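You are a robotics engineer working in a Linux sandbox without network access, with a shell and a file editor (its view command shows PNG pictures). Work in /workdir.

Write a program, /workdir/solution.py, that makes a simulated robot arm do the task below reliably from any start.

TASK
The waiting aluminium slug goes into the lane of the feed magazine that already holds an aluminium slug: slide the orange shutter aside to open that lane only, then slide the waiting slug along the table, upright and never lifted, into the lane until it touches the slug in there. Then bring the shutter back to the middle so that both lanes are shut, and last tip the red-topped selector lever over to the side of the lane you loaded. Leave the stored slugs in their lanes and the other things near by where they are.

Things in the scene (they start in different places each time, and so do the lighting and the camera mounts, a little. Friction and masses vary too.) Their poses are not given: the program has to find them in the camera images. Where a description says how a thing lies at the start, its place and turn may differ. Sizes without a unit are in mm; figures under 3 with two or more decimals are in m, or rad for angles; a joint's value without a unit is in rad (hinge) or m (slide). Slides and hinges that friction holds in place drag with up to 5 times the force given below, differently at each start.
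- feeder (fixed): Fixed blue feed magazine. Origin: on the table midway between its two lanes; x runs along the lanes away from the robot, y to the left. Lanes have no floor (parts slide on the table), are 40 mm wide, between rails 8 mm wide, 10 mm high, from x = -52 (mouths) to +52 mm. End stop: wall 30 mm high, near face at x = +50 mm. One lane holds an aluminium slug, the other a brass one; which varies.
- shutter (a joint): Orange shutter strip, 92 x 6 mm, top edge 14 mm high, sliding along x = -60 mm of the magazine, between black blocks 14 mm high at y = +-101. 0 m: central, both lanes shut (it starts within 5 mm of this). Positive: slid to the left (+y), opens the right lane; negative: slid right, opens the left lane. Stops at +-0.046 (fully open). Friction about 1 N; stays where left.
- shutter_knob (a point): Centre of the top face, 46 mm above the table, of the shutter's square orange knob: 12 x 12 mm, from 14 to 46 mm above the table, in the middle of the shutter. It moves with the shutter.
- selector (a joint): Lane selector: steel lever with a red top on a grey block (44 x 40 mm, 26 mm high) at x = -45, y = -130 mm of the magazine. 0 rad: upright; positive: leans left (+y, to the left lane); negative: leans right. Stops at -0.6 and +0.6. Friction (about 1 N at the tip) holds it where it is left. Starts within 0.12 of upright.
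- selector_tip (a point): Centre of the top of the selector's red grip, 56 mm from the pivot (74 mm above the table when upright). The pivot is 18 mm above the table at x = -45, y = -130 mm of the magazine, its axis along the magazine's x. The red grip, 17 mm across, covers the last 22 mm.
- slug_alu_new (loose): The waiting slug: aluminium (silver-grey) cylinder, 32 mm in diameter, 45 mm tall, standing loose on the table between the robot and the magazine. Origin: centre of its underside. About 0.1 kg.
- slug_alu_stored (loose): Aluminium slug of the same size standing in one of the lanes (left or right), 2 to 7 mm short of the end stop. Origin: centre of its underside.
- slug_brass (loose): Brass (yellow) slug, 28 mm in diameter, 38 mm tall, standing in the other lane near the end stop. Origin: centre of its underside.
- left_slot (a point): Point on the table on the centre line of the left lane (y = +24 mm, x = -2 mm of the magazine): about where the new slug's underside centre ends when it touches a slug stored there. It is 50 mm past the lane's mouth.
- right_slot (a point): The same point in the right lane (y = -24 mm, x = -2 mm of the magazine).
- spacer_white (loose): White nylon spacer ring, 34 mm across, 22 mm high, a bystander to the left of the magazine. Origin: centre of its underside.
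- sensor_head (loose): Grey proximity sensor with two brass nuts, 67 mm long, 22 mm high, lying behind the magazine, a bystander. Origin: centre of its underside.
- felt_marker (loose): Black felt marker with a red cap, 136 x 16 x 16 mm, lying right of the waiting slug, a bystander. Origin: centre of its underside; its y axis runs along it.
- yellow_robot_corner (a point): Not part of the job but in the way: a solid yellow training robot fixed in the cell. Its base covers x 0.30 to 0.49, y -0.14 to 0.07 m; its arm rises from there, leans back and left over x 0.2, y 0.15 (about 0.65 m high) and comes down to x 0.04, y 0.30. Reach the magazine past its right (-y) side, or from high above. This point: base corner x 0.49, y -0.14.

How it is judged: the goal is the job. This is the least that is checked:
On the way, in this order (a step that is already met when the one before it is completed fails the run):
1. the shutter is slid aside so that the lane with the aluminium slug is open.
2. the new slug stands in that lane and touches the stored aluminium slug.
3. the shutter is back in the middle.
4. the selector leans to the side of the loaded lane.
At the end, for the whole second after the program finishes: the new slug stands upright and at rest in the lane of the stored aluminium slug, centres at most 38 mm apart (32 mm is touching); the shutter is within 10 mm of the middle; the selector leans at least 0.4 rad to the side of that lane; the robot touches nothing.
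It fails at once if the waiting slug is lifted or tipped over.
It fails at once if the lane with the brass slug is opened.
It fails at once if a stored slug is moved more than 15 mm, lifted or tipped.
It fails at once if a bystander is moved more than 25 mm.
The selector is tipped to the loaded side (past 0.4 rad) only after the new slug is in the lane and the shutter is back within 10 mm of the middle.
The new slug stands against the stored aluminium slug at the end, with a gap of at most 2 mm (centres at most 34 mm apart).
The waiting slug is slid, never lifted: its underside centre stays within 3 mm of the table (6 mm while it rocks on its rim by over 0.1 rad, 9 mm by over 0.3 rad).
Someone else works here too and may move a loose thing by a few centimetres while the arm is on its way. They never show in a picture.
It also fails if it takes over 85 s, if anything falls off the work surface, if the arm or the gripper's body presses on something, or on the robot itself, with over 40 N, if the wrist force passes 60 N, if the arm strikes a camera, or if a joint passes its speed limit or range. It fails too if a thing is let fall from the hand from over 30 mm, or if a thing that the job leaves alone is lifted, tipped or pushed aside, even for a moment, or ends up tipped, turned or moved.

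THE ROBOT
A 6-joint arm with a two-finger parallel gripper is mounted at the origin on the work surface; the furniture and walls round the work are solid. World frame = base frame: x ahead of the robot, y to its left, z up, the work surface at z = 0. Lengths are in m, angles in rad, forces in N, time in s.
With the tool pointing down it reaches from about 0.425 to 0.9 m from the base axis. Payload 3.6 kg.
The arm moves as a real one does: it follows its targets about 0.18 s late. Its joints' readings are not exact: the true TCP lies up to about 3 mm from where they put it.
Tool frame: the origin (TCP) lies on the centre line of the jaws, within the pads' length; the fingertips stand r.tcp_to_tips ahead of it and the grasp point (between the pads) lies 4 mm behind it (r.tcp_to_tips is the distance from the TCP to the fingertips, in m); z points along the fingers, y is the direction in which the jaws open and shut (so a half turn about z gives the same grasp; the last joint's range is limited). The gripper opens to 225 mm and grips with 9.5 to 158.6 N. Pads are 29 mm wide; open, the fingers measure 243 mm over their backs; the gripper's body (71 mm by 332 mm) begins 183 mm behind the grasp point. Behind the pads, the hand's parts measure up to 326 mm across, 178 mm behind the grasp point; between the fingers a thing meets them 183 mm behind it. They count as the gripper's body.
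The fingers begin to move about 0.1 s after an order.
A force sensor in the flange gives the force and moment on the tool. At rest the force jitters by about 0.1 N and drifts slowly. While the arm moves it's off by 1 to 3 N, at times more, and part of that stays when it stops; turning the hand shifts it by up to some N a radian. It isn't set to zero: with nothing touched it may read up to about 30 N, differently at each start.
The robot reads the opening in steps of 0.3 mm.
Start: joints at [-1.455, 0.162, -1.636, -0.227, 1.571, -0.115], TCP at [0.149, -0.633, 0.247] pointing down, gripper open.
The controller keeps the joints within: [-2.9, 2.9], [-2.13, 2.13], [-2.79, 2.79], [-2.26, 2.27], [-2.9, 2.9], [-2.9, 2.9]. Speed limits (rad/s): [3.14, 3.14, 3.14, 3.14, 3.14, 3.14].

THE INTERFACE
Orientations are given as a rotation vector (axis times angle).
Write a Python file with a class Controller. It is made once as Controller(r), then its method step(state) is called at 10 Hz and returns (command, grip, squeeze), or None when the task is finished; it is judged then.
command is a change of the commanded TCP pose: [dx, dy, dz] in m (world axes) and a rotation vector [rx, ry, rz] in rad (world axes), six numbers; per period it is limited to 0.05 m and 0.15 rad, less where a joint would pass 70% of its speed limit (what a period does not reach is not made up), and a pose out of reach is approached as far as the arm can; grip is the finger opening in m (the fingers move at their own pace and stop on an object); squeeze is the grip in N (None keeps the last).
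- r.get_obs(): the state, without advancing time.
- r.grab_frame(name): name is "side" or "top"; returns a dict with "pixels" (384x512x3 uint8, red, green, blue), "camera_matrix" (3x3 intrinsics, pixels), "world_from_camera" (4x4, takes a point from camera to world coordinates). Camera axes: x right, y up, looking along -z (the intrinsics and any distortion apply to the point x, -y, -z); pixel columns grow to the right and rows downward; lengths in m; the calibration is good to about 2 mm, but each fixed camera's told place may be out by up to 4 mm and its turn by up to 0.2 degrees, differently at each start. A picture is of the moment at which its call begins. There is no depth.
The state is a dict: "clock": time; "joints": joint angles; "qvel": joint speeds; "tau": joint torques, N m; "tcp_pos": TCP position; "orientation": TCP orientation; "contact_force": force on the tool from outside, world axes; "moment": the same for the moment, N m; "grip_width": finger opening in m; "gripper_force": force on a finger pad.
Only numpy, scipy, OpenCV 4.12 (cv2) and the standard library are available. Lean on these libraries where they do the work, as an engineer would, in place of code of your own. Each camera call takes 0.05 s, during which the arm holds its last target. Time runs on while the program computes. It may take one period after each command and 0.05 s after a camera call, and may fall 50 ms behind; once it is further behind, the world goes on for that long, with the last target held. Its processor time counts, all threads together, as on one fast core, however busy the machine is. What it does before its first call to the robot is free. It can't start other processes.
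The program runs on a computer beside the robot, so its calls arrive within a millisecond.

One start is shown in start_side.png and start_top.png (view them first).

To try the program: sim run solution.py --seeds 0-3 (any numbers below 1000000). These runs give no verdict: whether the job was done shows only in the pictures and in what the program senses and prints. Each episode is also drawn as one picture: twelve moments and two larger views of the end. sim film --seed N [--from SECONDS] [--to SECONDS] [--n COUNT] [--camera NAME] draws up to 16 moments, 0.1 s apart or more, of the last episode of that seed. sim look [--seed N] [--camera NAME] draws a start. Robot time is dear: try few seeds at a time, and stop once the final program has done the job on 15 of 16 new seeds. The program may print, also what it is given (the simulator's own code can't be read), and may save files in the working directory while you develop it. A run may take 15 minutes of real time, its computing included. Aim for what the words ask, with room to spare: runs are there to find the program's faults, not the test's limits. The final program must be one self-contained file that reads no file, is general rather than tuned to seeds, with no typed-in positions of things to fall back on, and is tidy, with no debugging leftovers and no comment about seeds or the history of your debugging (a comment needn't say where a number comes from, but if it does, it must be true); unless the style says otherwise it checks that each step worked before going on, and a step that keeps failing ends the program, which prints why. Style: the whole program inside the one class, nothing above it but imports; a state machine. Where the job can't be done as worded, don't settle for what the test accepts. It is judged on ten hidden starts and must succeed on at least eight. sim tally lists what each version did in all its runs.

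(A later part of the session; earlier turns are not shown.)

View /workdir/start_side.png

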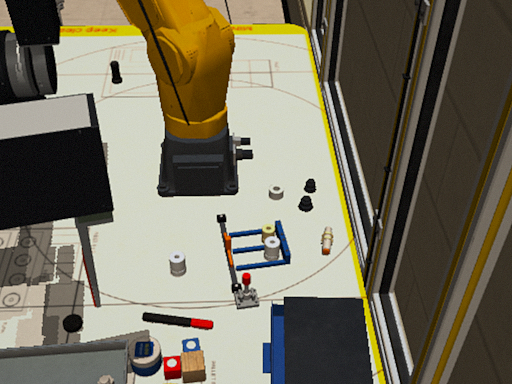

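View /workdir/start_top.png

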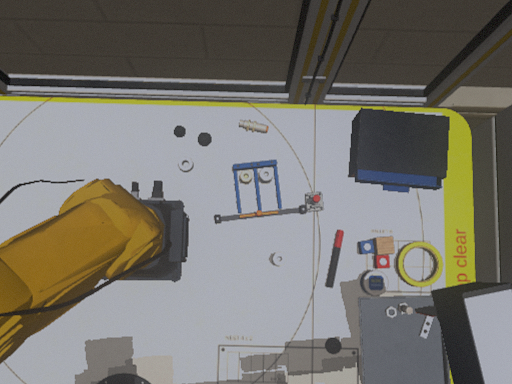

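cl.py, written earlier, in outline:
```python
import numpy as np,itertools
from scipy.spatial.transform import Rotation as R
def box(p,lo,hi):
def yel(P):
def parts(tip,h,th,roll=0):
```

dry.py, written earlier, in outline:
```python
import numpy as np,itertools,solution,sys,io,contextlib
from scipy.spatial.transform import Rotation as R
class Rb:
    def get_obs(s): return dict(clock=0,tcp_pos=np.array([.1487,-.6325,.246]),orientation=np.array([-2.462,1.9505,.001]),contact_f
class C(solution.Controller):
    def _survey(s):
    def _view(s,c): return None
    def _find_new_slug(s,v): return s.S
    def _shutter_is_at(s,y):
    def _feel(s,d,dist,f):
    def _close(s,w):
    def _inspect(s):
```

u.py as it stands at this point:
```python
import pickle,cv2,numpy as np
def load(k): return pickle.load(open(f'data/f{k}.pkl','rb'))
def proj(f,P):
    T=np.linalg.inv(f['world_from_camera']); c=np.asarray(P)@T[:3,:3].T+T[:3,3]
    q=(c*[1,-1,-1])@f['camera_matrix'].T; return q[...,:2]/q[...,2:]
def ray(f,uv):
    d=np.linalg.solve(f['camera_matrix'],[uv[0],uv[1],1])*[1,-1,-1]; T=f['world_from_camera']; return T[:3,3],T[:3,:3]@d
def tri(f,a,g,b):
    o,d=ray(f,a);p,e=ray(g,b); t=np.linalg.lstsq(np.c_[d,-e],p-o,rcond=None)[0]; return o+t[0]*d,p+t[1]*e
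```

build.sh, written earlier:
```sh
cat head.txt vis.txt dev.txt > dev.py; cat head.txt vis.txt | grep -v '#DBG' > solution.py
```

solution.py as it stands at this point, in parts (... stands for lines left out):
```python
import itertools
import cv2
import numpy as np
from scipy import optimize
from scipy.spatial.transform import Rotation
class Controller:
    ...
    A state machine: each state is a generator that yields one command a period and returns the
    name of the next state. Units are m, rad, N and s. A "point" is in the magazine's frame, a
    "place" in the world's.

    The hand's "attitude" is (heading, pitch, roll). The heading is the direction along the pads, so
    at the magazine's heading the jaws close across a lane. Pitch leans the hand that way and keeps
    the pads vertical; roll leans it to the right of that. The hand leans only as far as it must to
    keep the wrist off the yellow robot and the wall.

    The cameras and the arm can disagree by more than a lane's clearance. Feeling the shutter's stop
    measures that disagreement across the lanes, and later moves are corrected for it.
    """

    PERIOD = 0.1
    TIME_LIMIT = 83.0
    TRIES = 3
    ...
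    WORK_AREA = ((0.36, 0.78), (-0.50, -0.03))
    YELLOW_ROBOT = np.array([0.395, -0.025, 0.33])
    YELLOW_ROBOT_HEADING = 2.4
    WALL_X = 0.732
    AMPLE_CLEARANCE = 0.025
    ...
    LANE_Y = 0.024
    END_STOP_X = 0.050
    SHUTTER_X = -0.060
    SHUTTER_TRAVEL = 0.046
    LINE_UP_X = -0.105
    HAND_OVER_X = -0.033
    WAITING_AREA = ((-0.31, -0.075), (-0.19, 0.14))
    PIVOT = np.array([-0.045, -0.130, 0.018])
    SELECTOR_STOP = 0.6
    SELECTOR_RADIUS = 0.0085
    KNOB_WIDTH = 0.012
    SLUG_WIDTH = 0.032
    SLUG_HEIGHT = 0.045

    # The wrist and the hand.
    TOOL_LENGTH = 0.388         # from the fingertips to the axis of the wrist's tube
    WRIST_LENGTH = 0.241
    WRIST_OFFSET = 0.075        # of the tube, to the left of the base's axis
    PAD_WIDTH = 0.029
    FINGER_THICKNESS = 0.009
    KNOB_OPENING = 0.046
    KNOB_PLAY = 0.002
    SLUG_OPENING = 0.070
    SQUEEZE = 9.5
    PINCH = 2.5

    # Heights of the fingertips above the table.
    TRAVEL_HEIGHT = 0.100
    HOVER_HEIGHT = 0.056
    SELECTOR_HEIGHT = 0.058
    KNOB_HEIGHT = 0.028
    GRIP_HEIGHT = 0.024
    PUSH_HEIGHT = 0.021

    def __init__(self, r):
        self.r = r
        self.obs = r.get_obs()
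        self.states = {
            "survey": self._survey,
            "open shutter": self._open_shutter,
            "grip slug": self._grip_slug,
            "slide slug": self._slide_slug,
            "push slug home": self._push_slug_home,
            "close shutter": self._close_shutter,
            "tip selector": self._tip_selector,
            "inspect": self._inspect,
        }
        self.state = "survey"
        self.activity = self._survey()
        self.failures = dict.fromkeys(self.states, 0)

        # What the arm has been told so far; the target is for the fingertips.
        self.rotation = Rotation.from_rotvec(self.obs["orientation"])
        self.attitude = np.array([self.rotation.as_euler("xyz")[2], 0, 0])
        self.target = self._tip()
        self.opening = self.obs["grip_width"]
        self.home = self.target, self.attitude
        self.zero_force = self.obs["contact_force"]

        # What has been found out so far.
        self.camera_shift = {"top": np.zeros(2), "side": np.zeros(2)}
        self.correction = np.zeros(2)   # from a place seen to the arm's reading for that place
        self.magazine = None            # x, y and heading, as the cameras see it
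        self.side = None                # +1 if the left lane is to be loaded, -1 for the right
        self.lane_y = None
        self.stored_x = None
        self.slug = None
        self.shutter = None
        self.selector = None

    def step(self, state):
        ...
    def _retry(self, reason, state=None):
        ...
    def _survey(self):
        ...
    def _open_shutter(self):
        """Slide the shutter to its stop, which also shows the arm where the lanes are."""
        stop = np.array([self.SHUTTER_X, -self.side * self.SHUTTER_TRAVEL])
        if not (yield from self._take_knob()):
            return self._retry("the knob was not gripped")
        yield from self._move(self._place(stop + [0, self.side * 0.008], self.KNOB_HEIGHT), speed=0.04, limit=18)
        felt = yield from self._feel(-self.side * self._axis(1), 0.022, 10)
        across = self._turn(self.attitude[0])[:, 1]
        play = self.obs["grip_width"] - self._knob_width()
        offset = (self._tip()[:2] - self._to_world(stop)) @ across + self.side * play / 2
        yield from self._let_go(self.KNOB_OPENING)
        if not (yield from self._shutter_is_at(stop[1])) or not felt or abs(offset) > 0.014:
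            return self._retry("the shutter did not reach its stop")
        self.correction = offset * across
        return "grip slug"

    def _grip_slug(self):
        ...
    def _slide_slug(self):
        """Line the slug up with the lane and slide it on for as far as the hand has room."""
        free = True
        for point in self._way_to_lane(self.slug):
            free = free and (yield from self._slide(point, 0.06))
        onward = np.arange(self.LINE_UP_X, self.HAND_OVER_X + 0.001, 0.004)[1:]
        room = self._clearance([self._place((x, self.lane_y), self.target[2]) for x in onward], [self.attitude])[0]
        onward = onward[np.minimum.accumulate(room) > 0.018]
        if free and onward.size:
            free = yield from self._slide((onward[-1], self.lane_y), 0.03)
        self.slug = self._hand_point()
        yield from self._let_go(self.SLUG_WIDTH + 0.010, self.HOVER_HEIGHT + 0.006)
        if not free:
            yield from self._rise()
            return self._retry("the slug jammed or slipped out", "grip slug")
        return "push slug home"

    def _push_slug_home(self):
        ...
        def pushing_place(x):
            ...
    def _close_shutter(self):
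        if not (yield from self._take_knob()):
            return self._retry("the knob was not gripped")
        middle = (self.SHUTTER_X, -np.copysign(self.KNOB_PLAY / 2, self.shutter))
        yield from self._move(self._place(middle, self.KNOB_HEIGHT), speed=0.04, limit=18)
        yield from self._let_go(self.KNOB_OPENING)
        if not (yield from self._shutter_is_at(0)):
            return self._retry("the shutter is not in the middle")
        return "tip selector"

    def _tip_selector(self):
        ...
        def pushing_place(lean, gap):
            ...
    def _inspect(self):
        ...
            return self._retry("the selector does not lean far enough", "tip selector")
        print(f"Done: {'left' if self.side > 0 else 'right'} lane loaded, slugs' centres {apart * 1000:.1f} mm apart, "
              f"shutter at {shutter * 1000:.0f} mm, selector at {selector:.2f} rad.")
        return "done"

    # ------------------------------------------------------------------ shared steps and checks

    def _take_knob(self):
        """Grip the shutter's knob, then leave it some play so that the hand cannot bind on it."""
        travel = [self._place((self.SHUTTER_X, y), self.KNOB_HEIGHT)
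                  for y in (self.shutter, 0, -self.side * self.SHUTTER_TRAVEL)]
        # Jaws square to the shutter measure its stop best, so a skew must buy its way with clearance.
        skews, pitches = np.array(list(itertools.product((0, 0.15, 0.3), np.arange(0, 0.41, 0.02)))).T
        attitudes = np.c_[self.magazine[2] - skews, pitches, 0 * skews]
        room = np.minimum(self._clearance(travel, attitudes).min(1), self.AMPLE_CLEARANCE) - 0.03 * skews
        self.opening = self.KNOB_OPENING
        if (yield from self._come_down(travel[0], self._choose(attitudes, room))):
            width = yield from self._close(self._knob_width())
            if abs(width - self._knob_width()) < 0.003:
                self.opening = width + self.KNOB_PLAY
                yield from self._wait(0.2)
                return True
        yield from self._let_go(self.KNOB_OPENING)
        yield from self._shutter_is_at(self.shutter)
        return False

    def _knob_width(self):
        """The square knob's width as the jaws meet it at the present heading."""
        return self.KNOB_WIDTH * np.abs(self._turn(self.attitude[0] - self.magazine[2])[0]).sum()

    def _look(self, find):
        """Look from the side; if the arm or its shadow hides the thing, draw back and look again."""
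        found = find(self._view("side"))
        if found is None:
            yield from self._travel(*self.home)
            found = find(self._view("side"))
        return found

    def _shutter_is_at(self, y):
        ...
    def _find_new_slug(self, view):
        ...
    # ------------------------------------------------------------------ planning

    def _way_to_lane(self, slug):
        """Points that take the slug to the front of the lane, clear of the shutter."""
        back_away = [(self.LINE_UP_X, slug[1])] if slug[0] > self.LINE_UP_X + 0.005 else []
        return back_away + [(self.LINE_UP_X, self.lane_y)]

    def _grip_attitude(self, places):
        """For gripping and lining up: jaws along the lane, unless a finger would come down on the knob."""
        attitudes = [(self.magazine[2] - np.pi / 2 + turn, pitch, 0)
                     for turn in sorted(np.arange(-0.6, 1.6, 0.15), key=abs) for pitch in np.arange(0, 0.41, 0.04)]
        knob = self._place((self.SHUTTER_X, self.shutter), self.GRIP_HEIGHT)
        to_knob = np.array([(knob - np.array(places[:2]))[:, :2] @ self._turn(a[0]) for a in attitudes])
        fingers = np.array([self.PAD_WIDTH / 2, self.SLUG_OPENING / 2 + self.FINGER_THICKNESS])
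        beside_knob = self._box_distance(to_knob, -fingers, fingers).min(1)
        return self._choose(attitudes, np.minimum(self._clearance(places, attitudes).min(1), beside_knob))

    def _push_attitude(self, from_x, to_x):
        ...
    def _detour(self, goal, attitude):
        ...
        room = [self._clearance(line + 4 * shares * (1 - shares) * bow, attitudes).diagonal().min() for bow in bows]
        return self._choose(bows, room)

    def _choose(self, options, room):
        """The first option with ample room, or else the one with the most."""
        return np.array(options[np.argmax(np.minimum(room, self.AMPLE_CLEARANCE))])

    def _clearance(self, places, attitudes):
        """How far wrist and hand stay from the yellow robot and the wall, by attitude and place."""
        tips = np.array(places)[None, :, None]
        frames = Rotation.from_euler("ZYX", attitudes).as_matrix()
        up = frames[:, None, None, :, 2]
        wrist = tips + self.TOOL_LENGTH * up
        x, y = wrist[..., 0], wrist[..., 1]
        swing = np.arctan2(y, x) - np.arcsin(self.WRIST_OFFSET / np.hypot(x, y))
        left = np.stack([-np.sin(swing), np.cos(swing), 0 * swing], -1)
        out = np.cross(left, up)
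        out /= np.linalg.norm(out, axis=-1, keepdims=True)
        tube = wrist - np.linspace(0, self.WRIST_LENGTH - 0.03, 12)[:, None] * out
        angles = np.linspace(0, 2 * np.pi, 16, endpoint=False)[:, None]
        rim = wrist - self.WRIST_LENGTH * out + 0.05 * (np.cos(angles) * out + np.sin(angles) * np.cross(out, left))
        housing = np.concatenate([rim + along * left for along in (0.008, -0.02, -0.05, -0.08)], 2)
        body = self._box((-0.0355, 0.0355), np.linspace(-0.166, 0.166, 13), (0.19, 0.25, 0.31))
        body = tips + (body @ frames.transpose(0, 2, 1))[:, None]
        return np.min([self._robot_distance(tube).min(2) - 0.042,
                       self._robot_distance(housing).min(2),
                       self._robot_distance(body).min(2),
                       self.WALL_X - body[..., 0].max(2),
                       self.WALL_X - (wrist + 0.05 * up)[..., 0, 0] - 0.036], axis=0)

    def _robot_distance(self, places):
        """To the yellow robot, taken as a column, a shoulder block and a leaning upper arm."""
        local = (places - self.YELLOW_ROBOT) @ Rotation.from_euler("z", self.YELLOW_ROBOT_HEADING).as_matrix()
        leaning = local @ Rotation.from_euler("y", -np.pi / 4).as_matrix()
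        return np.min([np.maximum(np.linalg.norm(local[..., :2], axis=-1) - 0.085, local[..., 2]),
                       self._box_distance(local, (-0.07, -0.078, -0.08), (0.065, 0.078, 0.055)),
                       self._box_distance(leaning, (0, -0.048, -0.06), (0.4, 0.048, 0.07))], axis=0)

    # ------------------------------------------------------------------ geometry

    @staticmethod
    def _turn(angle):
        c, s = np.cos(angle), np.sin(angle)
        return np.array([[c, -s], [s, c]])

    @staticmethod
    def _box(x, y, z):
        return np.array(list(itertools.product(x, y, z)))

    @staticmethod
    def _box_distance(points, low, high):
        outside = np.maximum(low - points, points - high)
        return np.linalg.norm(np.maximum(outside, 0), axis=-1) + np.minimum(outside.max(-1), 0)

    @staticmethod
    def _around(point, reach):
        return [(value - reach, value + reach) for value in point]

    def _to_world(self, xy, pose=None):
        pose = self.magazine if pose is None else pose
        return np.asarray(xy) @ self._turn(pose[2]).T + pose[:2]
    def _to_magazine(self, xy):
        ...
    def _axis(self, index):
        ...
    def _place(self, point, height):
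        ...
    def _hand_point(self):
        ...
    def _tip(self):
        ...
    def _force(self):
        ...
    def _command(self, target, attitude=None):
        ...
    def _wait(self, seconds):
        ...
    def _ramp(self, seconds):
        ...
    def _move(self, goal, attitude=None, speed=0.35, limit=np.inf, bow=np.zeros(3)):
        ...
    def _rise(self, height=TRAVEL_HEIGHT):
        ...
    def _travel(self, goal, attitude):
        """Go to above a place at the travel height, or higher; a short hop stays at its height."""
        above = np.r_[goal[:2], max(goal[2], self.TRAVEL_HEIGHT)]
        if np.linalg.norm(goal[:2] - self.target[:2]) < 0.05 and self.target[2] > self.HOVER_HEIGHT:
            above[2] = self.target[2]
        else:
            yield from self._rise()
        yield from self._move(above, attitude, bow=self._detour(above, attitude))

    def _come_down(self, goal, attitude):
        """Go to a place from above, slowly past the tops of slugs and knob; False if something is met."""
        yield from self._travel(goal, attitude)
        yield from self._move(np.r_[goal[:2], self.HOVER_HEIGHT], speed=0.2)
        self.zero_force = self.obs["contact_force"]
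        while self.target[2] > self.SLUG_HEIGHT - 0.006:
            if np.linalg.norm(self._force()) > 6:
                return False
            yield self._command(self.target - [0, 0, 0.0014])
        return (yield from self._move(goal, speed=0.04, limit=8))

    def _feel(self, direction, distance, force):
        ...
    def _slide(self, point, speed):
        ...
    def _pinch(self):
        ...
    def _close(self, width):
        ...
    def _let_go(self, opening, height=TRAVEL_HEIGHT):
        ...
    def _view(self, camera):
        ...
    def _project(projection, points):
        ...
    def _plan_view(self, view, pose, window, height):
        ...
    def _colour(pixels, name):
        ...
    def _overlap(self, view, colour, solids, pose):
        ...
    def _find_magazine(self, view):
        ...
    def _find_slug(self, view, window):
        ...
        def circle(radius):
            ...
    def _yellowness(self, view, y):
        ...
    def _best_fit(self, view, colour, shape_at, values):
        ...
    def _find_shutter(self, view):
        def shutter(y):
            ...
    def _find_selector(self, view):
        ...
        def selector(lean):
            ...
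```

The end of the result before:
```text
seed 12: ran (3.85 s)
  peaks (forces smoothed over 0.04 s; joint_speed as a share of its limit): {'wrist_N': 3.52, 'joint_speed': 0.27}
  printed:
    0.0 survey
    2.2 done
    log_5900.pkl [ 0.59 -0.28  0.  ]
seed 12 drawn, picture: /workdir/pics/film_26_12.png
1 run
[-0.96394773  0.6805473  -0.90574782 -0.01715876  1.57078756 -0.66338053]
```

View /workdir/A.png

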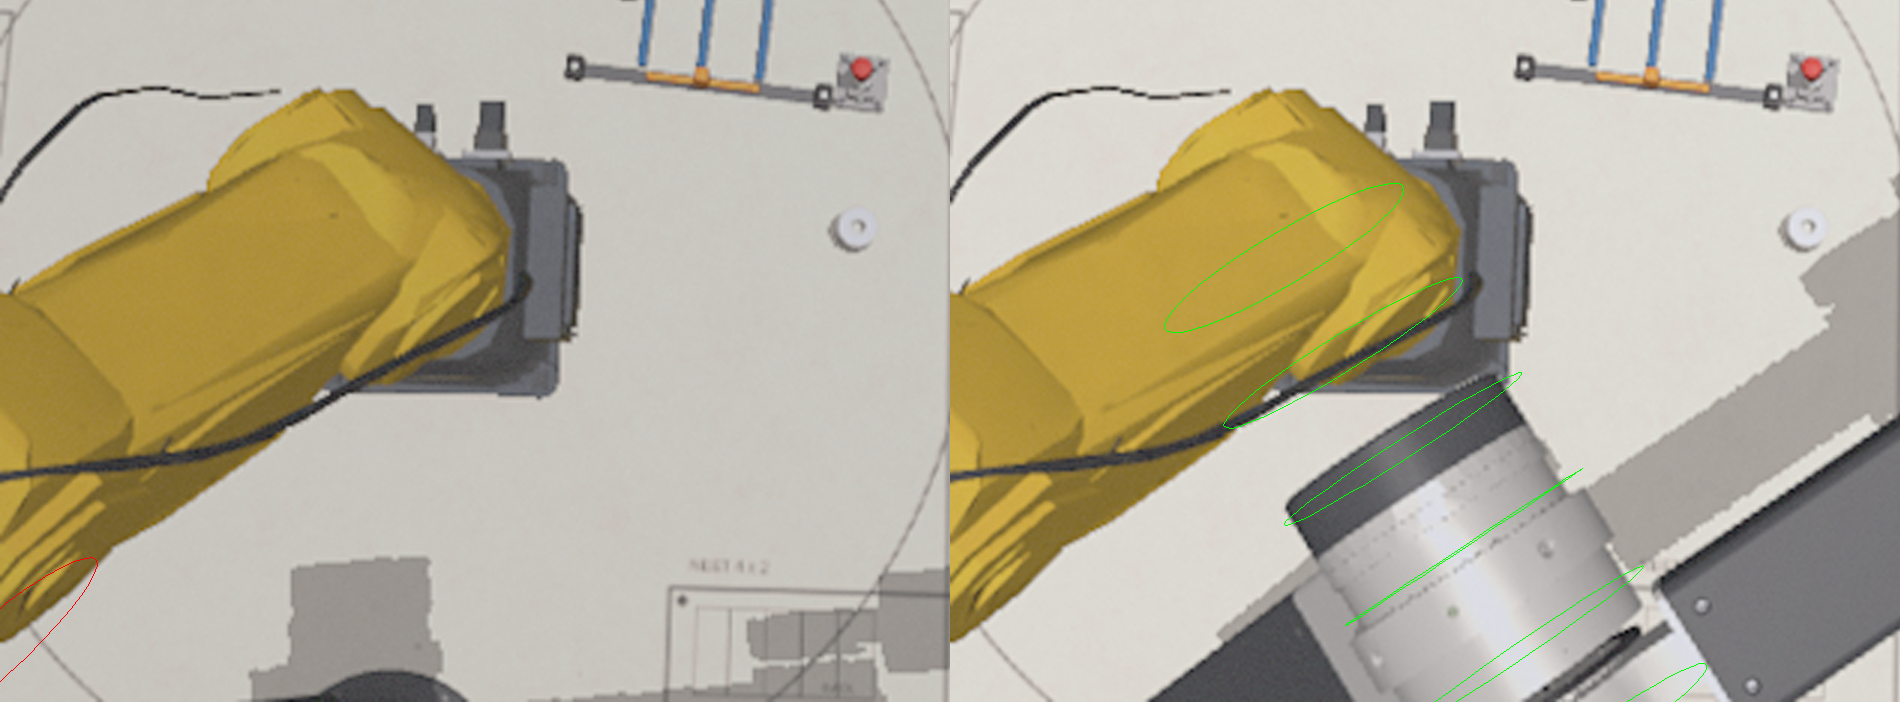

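```bash
cd /workdir; cat > el.py <<'E'
import numpy as np,itertools
from cl import *
np.set_printoptions(precision=3,suppress=True,linewidth=200)
def elbow(tip,h,th,roll=0):
    M=R.from_euler('xyz',[roll,th,h]).as_matrix(); up=M[:,2]
    W=tip+.388*up;q=np.arctan2(W[1],W[0])-np.arcsin(.075/np.hypot(*W[:2]));l=np.array([-np.sin(q),np.cos(q),0]);u=np.cross(l,up);u/=np.linalg.norm(u)
    W1=W-.241*u;f=np.array([np.cos(q),np.sin(q),0]);r=W1@f;z=W1[2]-.28;d=np.hypot(r,z)
    q2=np.arctan2(r,z)-np.arccos((.4294**2+d*d-.3445**2)/(2*.4294*d))
    E=.4294*(np.sin(q2)*f+[0,0,np.cos(q2)])+[0,0,.28]
    rim=E+.157*l+.055*(np.cos(t)[:,None]*f+np.sin(t)[:,None]*[0,0,1])
    p=(rim-C)@D.T
    return q,q2,p[p[:,1].argmax()]
if __name__=='__main__':
  import dry
  class Stop(Exception):pass
  for m,side,T in (((.6155,-.2244,-.0846),-1,5.38),((.6234,-.2427,-.038),1,4.89)):
    r=dry.Rb();c=dry.C(r);c.magazine=np.array(m);c.side=side;c.shutter=-.002;o=r.get_obs()
    for i in range(56):
        a=c.step(o);o=dict(o,tcp_pos=o['tcp_pos']+a[0][:3])
        if T-1.4<i*.1<T-.2 and i%2==0: print(i,c.target,c.attitude,*elbow(c.target,*c.attitude))
  print('ok vertical',*elbow(np.array([.556,-.22,.036]),0,0))
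  for m in itertools.product((.54,.585,.63),(-.215,-.26)):
    m=(*m,0)
    for n,p,att in (('knob roll',(-.06,.046),(0,0,.4)),('knob roll+pitch',(-.06,.046),(0,.1,.35)),('knob along',(-.06,.046),(-1.57,.35,0)),('lineup',(-.105,.024),(-1.57,.32,0)),('push',(-.028,.024),(0,-.04,.4))):
        print(m,n,np.array(parts(w(m,p,.025),*att)),*elbow(w(m,p,.025),*att))
E
python3 el.py
```

```text
40 [ 0.556 -0.221  0.045] [-0.085  0.24   0.   ] -0.4495473340234246 0.4002117237421988 [ 0.14  -0.034  0.675]
42 [ 0.556 -0.221  0.042] [-0.085  0.24   0.   ] -0.4495473340234246 0.4041144461785271 [ 0.139 -0.034  0.675]
44 [ 0.556 -0.221  0.039] [-0.085  0.24   0.   ] -0.4495473340234246 0.4080619831790798 [ 0.137 -0.033  0.674]
46 [ 0.556 -0.221  0.037] [-0.085  0.24   0.   ] -0.4495473340234246 0.4106967352458829 [ 0.136 -0.033  0.674]
48 [ 0.556 -0.221  0.033] [-0.085  0.24   0.   ] -0.4495473340234246 0.41710683973546814 [ 0.134 -0.032  0.673]
50 [ 0.556 -0.221  0.028] [-0.085  0.24   0.   ] -0.4495473340234246 0.4236285110433725 [ 0.132 -0.031  0.671]
36 [ 0.563 -0.242  0.05 ] [-0.038  0.22   0.   ] -0.4707841797602727 0.4076940640583472 [ 0.133 -0.037  0.674]
38 [ 0.563 -0.242  0.048] [-0.038  0.22   0.   ] -0.4707841797602727 0.41152646061796905 [ 0.132 -0.037  0.674]
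40 [ 0.563 -0.242  0.045] [-0.038  0.22   0.   ] -0.4707841797602727 0.415403212073856 [ 0.13  -0.036  0.673]
42 [ 0.563 -0.242  0.042] [-0.038  0.22   0.   ] -0.4707841797602727 0.41932413798245805 [ 0.129 -0.036  0.672]
44 [ 0.563 -0.242  0.039] [-0.038  0.22   0.   ] -0.4707841797602727 0.4232890524068337 [ 0.127 -0.035  0.672]
46 [ 0.563 -0.242  0.037] [-0.038  0.22   0.   ] -0.4707841797602727 0.42593483686354927 [ 0.126 -0.035  0.671]
ok vertical -0.5025409147625173 0.31180235986661464 [ 0.164 -0.052  0.689]
(0.54, -0.215, 0) knob roll [ 0.058  0.074 -0.003  0.218  0.218] -0.7185036391741149 0.24168724991298363 [ 0.154 -0.088  0.697]
(0.54, -0.215, 0) knob roll+pitch [0.045 0.06  0.005 0.184 0.177] -0.6549557961866704 0.2654919506748643 [ 0.155 -0.078  0.694]
(0.54, -0.215, 0) knob along [0.047 0.066 0.079 0.088 0.218] -0.6941700339293728 0.2236504305020175 [ 0.165 -0.085  0.699]
(0.54, -0.215, 0) lineup [0.063 0.087 0.094 0.133 0.263] -0.7640750659819269 0.15538832735132357 [ 0.293 -0.092  0.704]
(0.54, -0.215, 0) push [0.061 0.078 0.028 0.191 0.202] -0.7266834825469 0.3018282689072894 [ 0.128 -0.089  0.69 ]
(0.54, -0.26, 0) knob roll [0.08  0.094 0.036 0.218 0.218] -0.7749454252083121 0.28636889824862066 [ 0.237 -0.094  0.692]
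(0.54, -0.26, 0) knob roll+pitch [0.07  0.081 0.037 0.184 0.177] -0.7125686915034775 0.3084698400035335 [ 0.127 -0.086  0.689]
(0.54, -0.26, 0) knob along [0.069 0.085 0.121 0.088 0.218] -0.7528407601507879 0.26636931908737005 [ 0.248 -0.092  0.694]
(0.54, -0.26, 0) lineup [0.081 0.104 0.136 0.133 0.263] -0.8220607575344479 0.2051312839291577 [ 0.263 -0.095  0.7  ]
(0.54, -0.26, 0) push [0.09  0.099 0.065 0.191 0.202] -0.7802589753782952 0.3456356198016477 [ 0.212 -0.095  0.684]
(0.585, -0.215, 0) knob roll [0.044 0.061 0.03  0.174 0.173] -0.669802089225828 0.3180946893594613 [ 0.131 -0.078  0.688]
(0.585, -0.215, 0) knob roll+pitch [0.042 0.043 0.045 0.139 0.132] -0.6115316963151094 0.34299399619899096 [ 0.131 -0.067  0.684]
(0.585, -0.215, 0) knob along [0.035 0.052 0.079 0.043 0.173] -0.6461156119150708 0.301353350264398 [ 0.141 -0.075  0.69 ]
(0.585, -0.215, 0) lineup [0.054 0.07  0.094 0.088 0.218] -0.7090548368260792 0.23366706045297647 [ 0.159 -0.087  0.698]
(0.585, -0.215, 0) push [0.053 0.064 0.061 0.146 0.157] -0.6796101331862503 0.37577236835246 [ 0.106 -0.079  0.679]
(0.585, -0.26, 0) knob roll [0.074 0.083 0.06  0.174 0.173] -0.7251996305263305 0.3587171531539133 [ 0.105 -0.088  0.682]
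(0.585, -0.26, 0) knob roll+pitch [0.071 0.067 0.069 0.139 0.132] -0.6675709650857012 0.3826256411396416 [ 0.105 -0.076  0.678]
(0.585, -0.26, 0) knob along [0.061 0.074 0.121 0.043 0.173] -0.703442163278988 0.3399496680465828 [ 0.116 -0.084  0.685]
(0.585, -0.26, 0) lineup [0.074 0.09  0.137 0.088 0.218] -0.7663583117179268 0.27780343216820447 [ 0.241 -0.093  0.693]
(0.585, -0.26, 0) push [0.088 0.087 0.091 0.146 0.157] -0.7323195973598942 0.41627370846546763 [ 0.081 -0.089  0.673]
(0.63, -0.215, 0) knob roll [0.044 0.044 0.069 0.128 0.128] -0.6266617152242712 0.39365494707251547 [ 0.108 -0.067  0.677]
(0.63, -0.215, 0) knob roll+pitch [0.054 0.037 0.086 0.094 0.087] -0.5730674334234307 0.4203293494036183 [ 0.108 -0.055  0.672]
(0.63, -0.215, 0) knob along [ 0.031  0.034  0.08  -0.002  0.128] -0.6037162517068021 0.3777151120993667 [ 0.118 -0.064  0.679]
(0.63, -0.215, 0) lineup [0.04  0.057 0.094 0.043 0.173] -0.6605975261082094 0.3099898486290078 [ 0.135 -0.077  0.689]
(0.63, -0.215, 0) push [0.061 0.051 0.099 0.101 0.112] -0.6376550203793494 0.4496721521282282 [ 0.084 -0.067  0.667]
(0.63, -0.26, 0) knob roll [0.078 0.07  0.093 0.128 0.128] -0.680706578374176 0.43145874404040385 [ 0.084 -0.077  0.67 ]
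(0.63, -0.26, 0) knob roll+pitch [0.082 0.065 0.105 0.094 0.087] -0.6273675853476853 0.4576890481502345 [ 0.083 -0.065  0.665]
(0.63, -0.26, 0) knob along [ 0.063  0.059  0.122 -0.002  0.128] -0.6594281234970119 0.413467036563238 [ 0.094 -0.073  0.673]
(0.63, -0.26, 0) lineup [0.068 0.079 0.137 0.043 0.173] -0.7167421703410775 0.35009018246276613 [ 0.11  -0.086  0.683]
(0.63, -0.26, 0) push [0.097 0.081 0.124 0.101 0.112] -0.6892087348769624 0.4879615529725524 [ 0.06  -0.078  0.659]
```

```bash
cd /workdir; python3 - <<'E'
h=open('head.txt').read()
def rep(a,b):
    global h
    assert h.count(a)==1,a
    h=h.replace(a,b)
def between(a,b,new):
    global h
    i=h.index(a);j=h.index(b,i); h=h[:i]+new+h[j:]
rep("    # The wrist and the hand.\n","    # The arm and the hand.\n    SHOULDER_HEIGHT = 0.280\n    UPPER_ARM = 0.4294\n    FOREARM = 0.3445\n")
rep("keep the wrist off","keep the arm off")
between("    def _clearance","    # ------------------------------------------------------------------ geometry",'''    def _clearance(self, places, attitudes):
        """How far arm and hand stay from the yellow robot and the wall, by attitude and place."""
        tips = np.array(places)[None, :, None]
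        frames = Rotation.from_euler("ZYX", attitudes).as_matrix()
        along_tool = frames[:, None, None, :, 2]

        # The joints' places: the wrist's tube is square to the tool, in the plane that the arm swings.
        wrist = tips + self.TOOL_LENGTH * along_tool
        x, y = wrist[..., 0], wrist[..., 1]
        swing = np.arctan2(y, x) - np.arcsin(self.WRIST_OFFSET / np.hypot(x, y))
        up = np.array([0, 0, 1.0])
        ahead = np.stack([np.cos(swing), np.sin(swing), 0 * swing], -1)
        left = np.cross(up, ahead)
        along_tube = np.cross(left, along_tool)
        along_tube /= np.linalg.norm(along_tube, axis=-1, keepdims=True)
        tube_root = wrist - self.WRIST_LENGTH * along_tube
        reach, rise = (tube_root * ahead).sum(-1, keepdims=True), tube_root[..., 2:] - self.SHOULDER_HEIGHT
        span = np.hypot(reach, rise)
        cosine = (self.UPPER_ARM ** 2 + span ** 2 - self.FOREARM ** 2) / (2 * self.UPPER_ARM * span)
        lean = np.arctan2(reach, rise) - np.arccos(np.clip(cosine, -1, 1))
        elbow = self.SHOULDER_HEIGHT * up + self.UPPER_ARM * (np.sin(lean) * ahead + np.cos(lean) * up)

        # Points on the tube's axis, and on the housings' rims, the upper arm's edge and the hand's body.
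        tube = wrist - np.linspace(0, self.WRIST_LENGTH - 0.03, 12)[:, None] * along_tube
        angles = np.linspace(0, 2 * np.pi, 16, endpoint=False)[:, None]
        ring = np.cos(angles) * ahead + np.sin(angles) * up
        rims = [tube_root + 0.050 * ring + offset * left for offset in (0.008, -0.03, -0.07)]
        rims += [elbow + 0.055 * ring + offset * left for offset in (0.157, 0.125)]
        edge = elbow + 0.122 * left + 0.04 * ahead
        edge = edge - np.linspace(0.05, 0.25, 6)[:, None] * (np.sin(lean) * ahead + np.cos(lean) * up)
        body = self._box((-0.0355, 0.0355), np.linspace(-0.166, 0.166, 13), (0.19, 0.25, 0.31))
        body = tips + (body @ frames.transpose(0, 2, 1))[:, None]
        return np.min([self._robot_distance(tube).min(2) - 0.042,
                       self._robot_distance(np.concatenate([*rims, edge, body], 2)).min(2),
                       self.WALL_X - body[..., 0].max(2),
                       self.WALL_X - (wrist + 0.05 * along_tool)[..., 0, 0] - 0.036], axis=0)

    def _robot_distance(self, places):
        """To the yellow robot, taken as a column, a shoulder, a leaning upper arm and an elbow."""
        local = (places - self.YELLOW_ROBOT) @ Rotation.from_euler("z", self.YELLOW_ROBOT_HEADING).as_matrix()
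        leaning = local @ Rotation.from_euler("y", -np.pi / 4).as_matrix()
        return np.min([np.maximum(np.linalg.norm(local[..., :2], axis=-1) - 0.085, local[..., 2]),
                       self._box_distance(local, (-0.07, -0.078, -0.08), (0.065, 0.078, 0.055)),
                       self._box_distance(leaning, (0, -0.048, -0.06), (0.4, 0.048, 0.07)),
                       self._box_distance(leaning, (0.2, -0.078, -0.06), (0.4, 0.078, 0.06))], axis=0)

''')
open('head.txt','w').write(h)
E
sh build.sh; cat > el2.py <<'E'
import dry,numpy as np,pickle,cv2
from u import *
c=dry.C(dry.Rb())
for n,p,a in (('hit12',(.556,-.221,.033),(-.085,.24,0)),('hit6',(.563,-.242,.039),(-.038,.22,0)),('ok12 @.06',(.556,-.221,.05),(-.085,.24,0)),('ok6 ',(.563,-.242,.056),(-.038,.22,0)),('vert',(.556,-.22,.1),(-.085,0,0)),('roll',(.57,-.169,.034),(0,0,.36)),('push',(.602,-.191,.021),(0,-.04,.4)),('lineup',(.525,-.191,.022),(-1.57,.32,0))):
    print(n,c._clearance([p],[a])*1000)
from scipy.spatial.transform import Rotation as R
F=load(11);f=F['top'][0];im=cv2.resize((255*(np.mean([g['pixels'] for g in F['top']],0)/255)**.6).astype('uint8')[...,::-1],None,fx=5,fy=5,interpolation=cv2.INTER_CUBIC)
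M=R.from_euler('z',2.4)*R.from_euler('y',-np.pi/4)
for lo,hi,col in (((0,-.048,-.06),(.4,.048,.07),(0,0,255)),((.2,-.078,-.06),(.4,.078,.06),(255,0,0))):
    B=c._box(*zip(lo,hi));P=(proj(f,M.apply(B)+c.YELLOW_ROBOT)*5+2).astype(int)
    for i in range(8):
        for j in range(i):
            if (B[i]!=B[j]).sum()==1: cv2.line(im,tuple(P[i]),tuple(P[j]),col,1)
cv2.imwrite('A.png',im[800:,:1200])
E
python3 el2.py
```

View /workdir/A.png

```text
hit12 [[-3.678]]
hit6 [[-0.077]]
ok12 @.06 [[-7.193]]
ok6  [[-3.52]]
vert [[0.256]]
roll [[8.325]]
push [[26.008]]
lineup [[8.287]]
```

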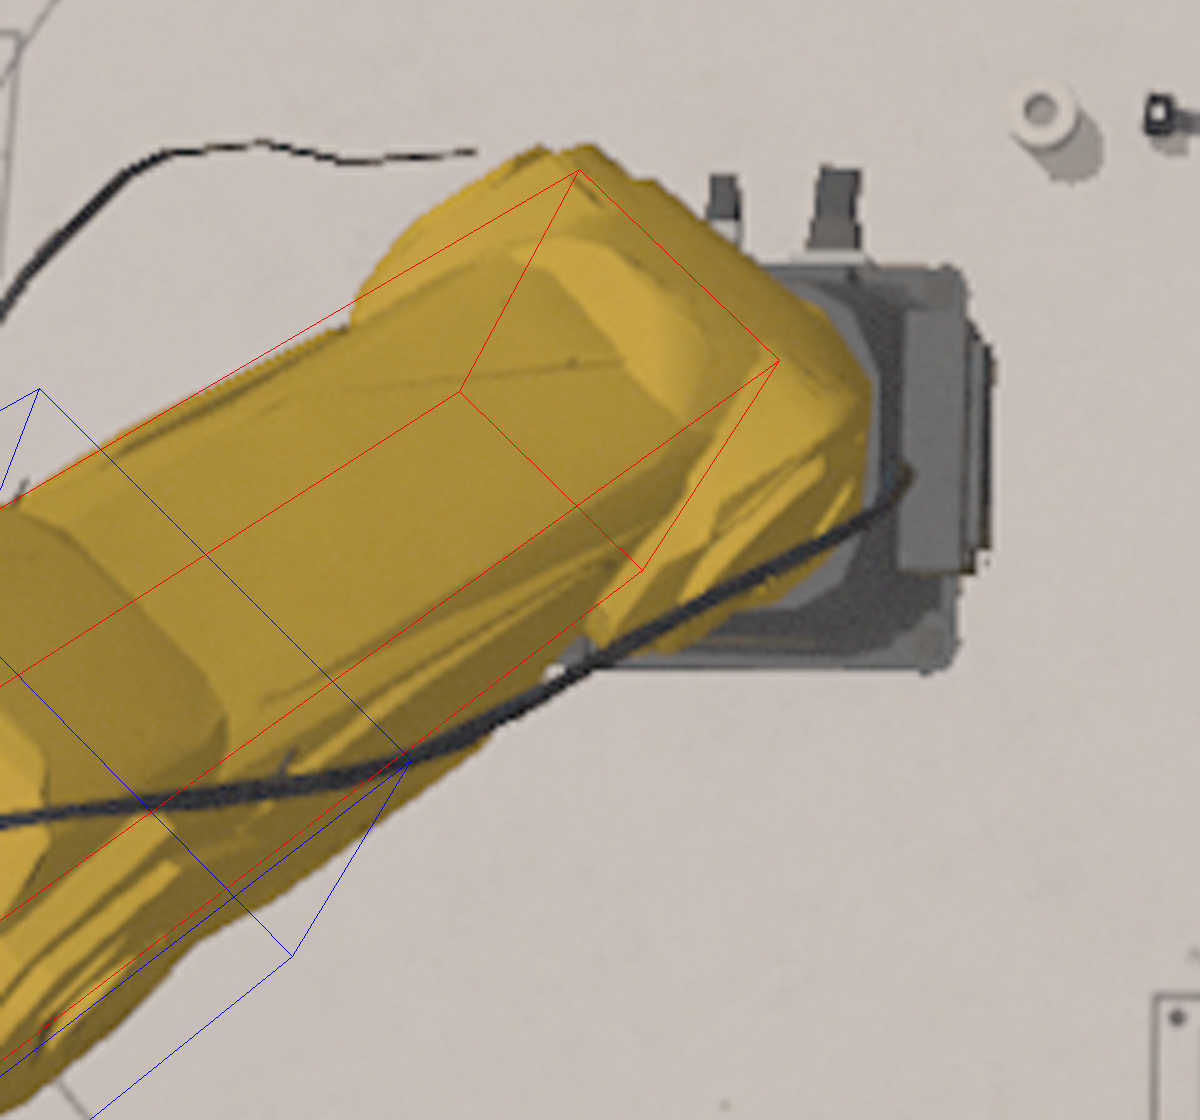

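```bash
cd /workdir; cat > el3.py <<'E'
import dry,numpy as np
from scipy.spatial.transform import Rotation as R
c=dry.C(dry.Rb());rec=[]
f=c._robot_distance
c._robot_distance=lambda p:(rec.append(p),f(p))[1]
M=(R.from_euler('z',2.4)*R.from_euler('y',-np.pi/4)).as_matrix()
for n,p,a in (('hit12',(.556,-.221,.037),(-.085,.24,0)),('hit6',(.563,-.242,.043),(-.038,.22,0)),('ok12',(.556,-.221,.1),(-.085,.24,0)),('vert',(.556,-.22,.04),(-.085,0,0)),('roll',(.57,-.169,.034),(0,0,.36)),('push',(.602,-.191,.021),(0,-.04,.4))):
    c._clearance([p],[a]);P=(rec[-1][0,0]-c.YELLOW_ROBOT)@M
    rim=P[48:64];i=rim[:,2].argmin();print(n,'rim lowest',rim[i],rim[(i+2)%16],'beam',P[80:86].round(3).tolist())
E
python3 el3.py
```

```text
hit12 rim lowest [0.375 0.06  0.055] [0.338 0.048 0.07 ] beam [[0.323, 0.076, 0.098], [0.308, 0.081, 0.061], [0.293, 0.085, 0.024], [0.278, 0.09, -0.013], [0.263, 0.095, -0.049], [0.248, 0.099, -0.086]]
hit6 rim lowest [0.37  0.061 0.059] [0.333 0.051 0.074] beam [[0.319, 0.079, 0.101], [0.304, 0.083, 0.064], [0.289, 0.088, 0.027], [0.275, 0.092, -0.01], [0.26, 0.096, -0.047], [0.245, 0.101, -0.084]]
ok12 rim lowest [0.405 0.069 0.043] [0.367 0.058 0.058] beam [[0.35, 0.084, 0.086], [0.332, 0.088, 0.051], [0.314, 0.092, 0.015], [0.296, 0.096, -0.02], [0.278, 0.099, -0.056], [0.26, 0.103, -0.091]]
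vert rim lowest [0.41  0.075 0.044] [0.372 0.065 0.059] beam [[0.354, 0.094, 0.088], [0.335, 0.096, 0.052], [0.316, 0.099, 0.017], [0.297, 0.102, -0.018], [0.279, 0.105, -0.053], [0.26, 0.108, -0.088]]
roll rim lowest [0.373 0.078 0.068] [0.335 0.072 0.084] beam [[0.322, 0.104, 0.109], [0.305, 0.106, 0.072], [0.289, 0.108, 0.036], [0.272, 0.11, -0.0], [0.256, 0.112, -0.037], [0.24, 0.114, -0.073]]
push rim lowest [0.333 0.077 0.086] [0.295 0.073 0.102] beam [[0.287, 0.106, 0.124], [0.274, 0.107, 0.087], [0.261, 0.109, 0.049], [0.248, 0.111, 0.011], [0.235, 0.113, -0.027], [0.222, 0.115, -0.065]]
```

```bash
cd /workdir; python3 - <<'E'
h=open('head.txt').read()
def rep(a,b):
    global h
    assert h.count(a)==1,a
    h=h.replace(a,b)
def between(a,b,new):
    global h
    i=h.index(a);j=h.index(b,i); h=h[:i]+new+h[j:]
between("        return np.min([np.maximum(np.linalg.norm(local","    # ------------------------------------------------------------------ geometry",'''        about_elbow = np.stack([np.hypot(leaning[..., 0] - 0.31, leaning[..., 2]), leaning[..., 1]], -1)
        return np.min([np.maximum(np.hypot(local[..., 0], local[..., 1]) - 0.085, local[..., 2]),
                       self._box_distance(local, (-0.07, -0.078, -0.08), (0.065, 0.078, 0.055)),
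                       self._box_distance(leaning, (0, -0.048, -0.06), (0.31, 0.048, 0.07)),
                       self._box_distance(leaning, (0.15, -0.068, -0.06), (0.31, 0.068, 0.06)),
                       self._box_distance(about_elbow, (-0.078, -0.07), (0.078, 0.07))], axis=0)

''')
between("        yield from self._move(self._place(stop + [0","        print('offset'",'''        yield from self._move(self._place(stop + [0, self.side * 0.008], self.target[2]), speed=0.04, limit=18)
        felt = yield from self._feel(-self.side * self._axis(1), 0.022, 10)
        # But for the play, the part of the knob that is between the pads is midway between them.
        across = self._frame(self.attitude)[:, 1]
        seen = np.r_[self._to_world(stop), self.KNOB_TOP - self._knob_overlap() / 2]
        play = self.obs["grip_width"] - self.knob_width
        offset = ((self._tip() - seen) @ across + self.side * play / 2) / (across[:2] @ across[:2])
''')
rep("offset * across\n","offset * across[:2]\n")
rep("self._place(middle, self.KNOB_HEIGHT)","self._place(middle, self.target[2]) + self._knob_shift()")
rep("self._place(stop + [0, self.side * 0.008], self.target[2])","self._place(stop + [0, self.side * 0.008], self.target[2]) + self._knob_shift()")
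rep('''        yield from self._move(self._place(stop + [0, self.side * 0.008], self.target[2]) + self._knob_shift(), speed=0.04, limit=18)
''','''        yield from self._move(self._knob_place(stop[1] + self.side * 0.008, self.attitude), speed=0.04, limit=18)
''')
rep('''        middle = (self.SHUTTER_X, -np.copysign(self.KNOB_PLAY / 2, self.shutter))
        yield from self._move(self._place(middle, self.target[2]) + self._knob_shift(), speed=0.04, limit=18)
''','''        middle = self._knob_place(-np.copysign(self.KNOB_PLAY / 2, self.shutter), self.attitude)
        yield from self._move(middle, speed=0.04, limit=18)
''')
rep("self.KNOB_TOP - self._knob_overlap() / 2]","self.KNOB_TOP - self._knob_overlap(self._tip()[2], self.attitude) / 2]")
between("    def _take_knob","        yield from self._let_go(self.KNOB_OPENING)\n        yield from self._shutter_is_at(self.shutter)",'''    def _take_knob(self):
        """Grip the shutter's knob, then leave it some play so that the hand cannot bind on it."""
        attitude = self._knob_attitude()
        self.opening = self.KNOB_OPENING
        if (yield from self._come_down(self._knob_place(self.shutter, attitude), attitude)):
            across = np.abs(self._frame(attitude - [self.magazine[2], 0, 0])[:, 1])
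            expected = across @ [self.KNOB_WIDTH, self.KNOB_WIDTH, self._knob_overlap(self.target[2], attitude)]
            self.knob_width = yield from self._close(expected)
            print('knob',self.knob_width,expected,self.attitude-[self.magazine[2],0,0]) #DBG
            if abs(self.knob_width - expected) < 0.004:
                self.opening = self.knob_width + self.KNOB_PLAY
                yield from self._wait(0.2)
                return True
''')
between("    def _knob_width","    def _look(self","")
rep("        self.slug = None\n","        self.knob_width = None          # as the jaws measured it\n        self.slug = None\n")
rep("    KNOB_WIDTH = 0.012\n","    KNOB_WIDTH = 0.012\n    KNOB_TOP = 0.046\n")
rep("    KNOB_HEIGHT = 0.028\n","    KNOB_HEIGHT = 0.024\n")
rep("    HOVER_HEIGHT = 0.056\n","    HOVER_HEIGHT = 0.052\n")
rep("# Heights of the fingertips above","# Heights of the fingertips above")
rep("self.SLUG_WIDTH + 0.010, self.HOVER_HEIGHT + 0.006)","self.SLUG_WIDTH + 0.010, self.HOP_HEIGHT)")
rep("    HOVER_HEIGHT = 0.052\n","    HOP_HEIGHT = 0.064\n    HOVER_HEIGHT = 0.052\n")
rep("self.target[2] > self.HOVER_HEIGHT:","self.target[2] >= self.HOP_HEIGHT - 0.001:")
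rep("np.r_[goal[:2], self.HOVER_HEIGHT], speed","np.r_[goal[:2], self.HOVER_HEIGHT + self._droop(attitude, self.opening)], speed")
rep('''    def _grip_attitude''','''    def _knob_place(self, y, attitude):
        """Where the fingertips go to hold the knob, high enough for the open fingers to clear the strip."""
        height = self.KNOB_HEIGHT + self._droop(attitude, self.KNOB_OPENING)
        middle = self._place((self.SHUTTER_X, y), self.KNOB_TOP - self._knob_overlap(height, attitude) / 2)
        along_tool = self._frame(attitude)[:, 2]
        return middle + along_tool * (height - middle[2]) / along_tool[2]

    def _knob_overlap(self, height, attitude):
        """From the knob's top down to the tip of the lower of two pads that are closed on it."""
        return self.KNOB_TOP - height + 0.75 * self.KNOB_WIDTH * abs(np.sin(attitude[2]))

    def _knob_attitude(self):
        """Clear over the shutter's travel. Jaws square to it measure its stop best, so skew is a last resort."""
        options = sorted(self._box((0, -0.15, -0.3), (0, -0.06, 0.06, -0.12), np.arange(0, 0.41, 0.05)),
                         key=lambda option: abs(option).sum())
        attitudes = np.array(options) + [self.magazine[2], 0, 0]
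        travel = [self._place((self.SHUTTER_X, y), height) for y in (self.shutter, -self.side * self.SHUTTER_TRAVEL, 0)
                  for height in (self.KNOB_HEIGHT + 0.006, self.HOP_HEIGHT)]
        room = np.minimum(self._clearance(travel, attitudes).min(1), self.AMPLE_CLEARANCE)
        return self._choose(attitudes, room - 0.03 * (self.magazine[2] - attitudes[:, 0]))

    def _grip_attitude''')
rep('''    @staticmethod
    def _box(x''','''    @staticmethod
    def _frame(attitude):
        """The hand's axes as columns: along the pads, across the jaws, and up along the fingers."""
        return Rotation.from_euler("ZYX", attitude).as_matrix()

    def _droop(self, attitude, opening):
        """How far the lowest corner of a leaning hand's fingers is below the fingertips' middle."""
        return np.abs(self._frame(attitude)[2, :2]) @ [self.PAD_WIDTH / 2, opening / 2 + self.FINGER_THICKNESS]

    @staticmethod
    def _box(x''')
rep('frames = Rotation.from_euler("ZYX", attitudes).as_matrix()','frames = self._frame(attitudes)')
open('head.txt','w').write(h)
E
sh build.sh; python3 el2.py; sed -i 's/v\[0\]<16/v[0]<14/' dry.py; time python3 dry.py | grep -E '@|fail'
```

```text
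hit12 [[-4.472]]
hit6 [[-4.068]]
ok12 @.06 [[-1.946]]
ok6  [[-1.78]]
vert [[26.857]]
roll [[7.818]]
push [[12.96]]
lineup [[16.052]]
(0.585, -0.215, 0.14)  1 [ 0.36 -0.22] done 58 [0.048 0.101] tip  13@58
(0.585, -0.215, 0.14)  1 [ 0.47 -0.2 ] done 56 [0.048 0.101] tip  13@58
(0.585, -0.215, 0.14) -1 [ 0.36 -0.22] done 58 [0.034 0.104] tip  12@58
(0.585, -0.215, 0.14) -1 [ 0.47 -0.34] done 57 [0.034 0.104] tip  12@58
(0.63, -0.215, -0.14)  1 [ 0.36 -0.22] done 60 [0.05  0.103] push 12@33 tip  9@58 insp 12@59
(0.63, -0.215, -0.14)  1 [ 0.515 -0.2  ] done 58 [0.05  0.103] push 12@33 tip  9@58 insp 12@59
(0.63, -0.215, -0.14) -1 [ 0.36 -0.22] done 59 [0.036 0.101] tip  8@58 insp 12@59
(0.63, -0.215, -0.14) -1 [ 0.515 -0.34 ] done 59 [0.036 0.101] tip  8@58 insp 12@59
(0.63, -0.215, 0.14)  1 [ 0.36 -0.22] done 60 [0.048 0.103] push 10@70 tip  8@58 insp 9@91
(0.63, -0.215, 0.14)  1 [ 0.515 -0.2  ] done 57 [0.048 0.103] push 10@70 tip  8@58 insp 9@91
(0.63, -0.215, 0.14) -1 [ 0.36 -0.22] done 60 [0.046 0.103] tip  5@61 insp 9@91
(0.63, -0.215, 0.14) -1 [ 0.515 -0.34 ] done 58 [0.046 0.103] tip  5@61 insp 9@91
(0.63, -0.26, 0.14) -1 [ 0.36 -0.22] done 59 [0.034 0.111] tip  12@100
(0.63, -0.26, 0.14) -1 [ 0.515 -0.34 ] done 57 [0.034 0.111] tip  12@100

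real	1m3.373s
user	1m2.592s
sys	0m1.319s
```

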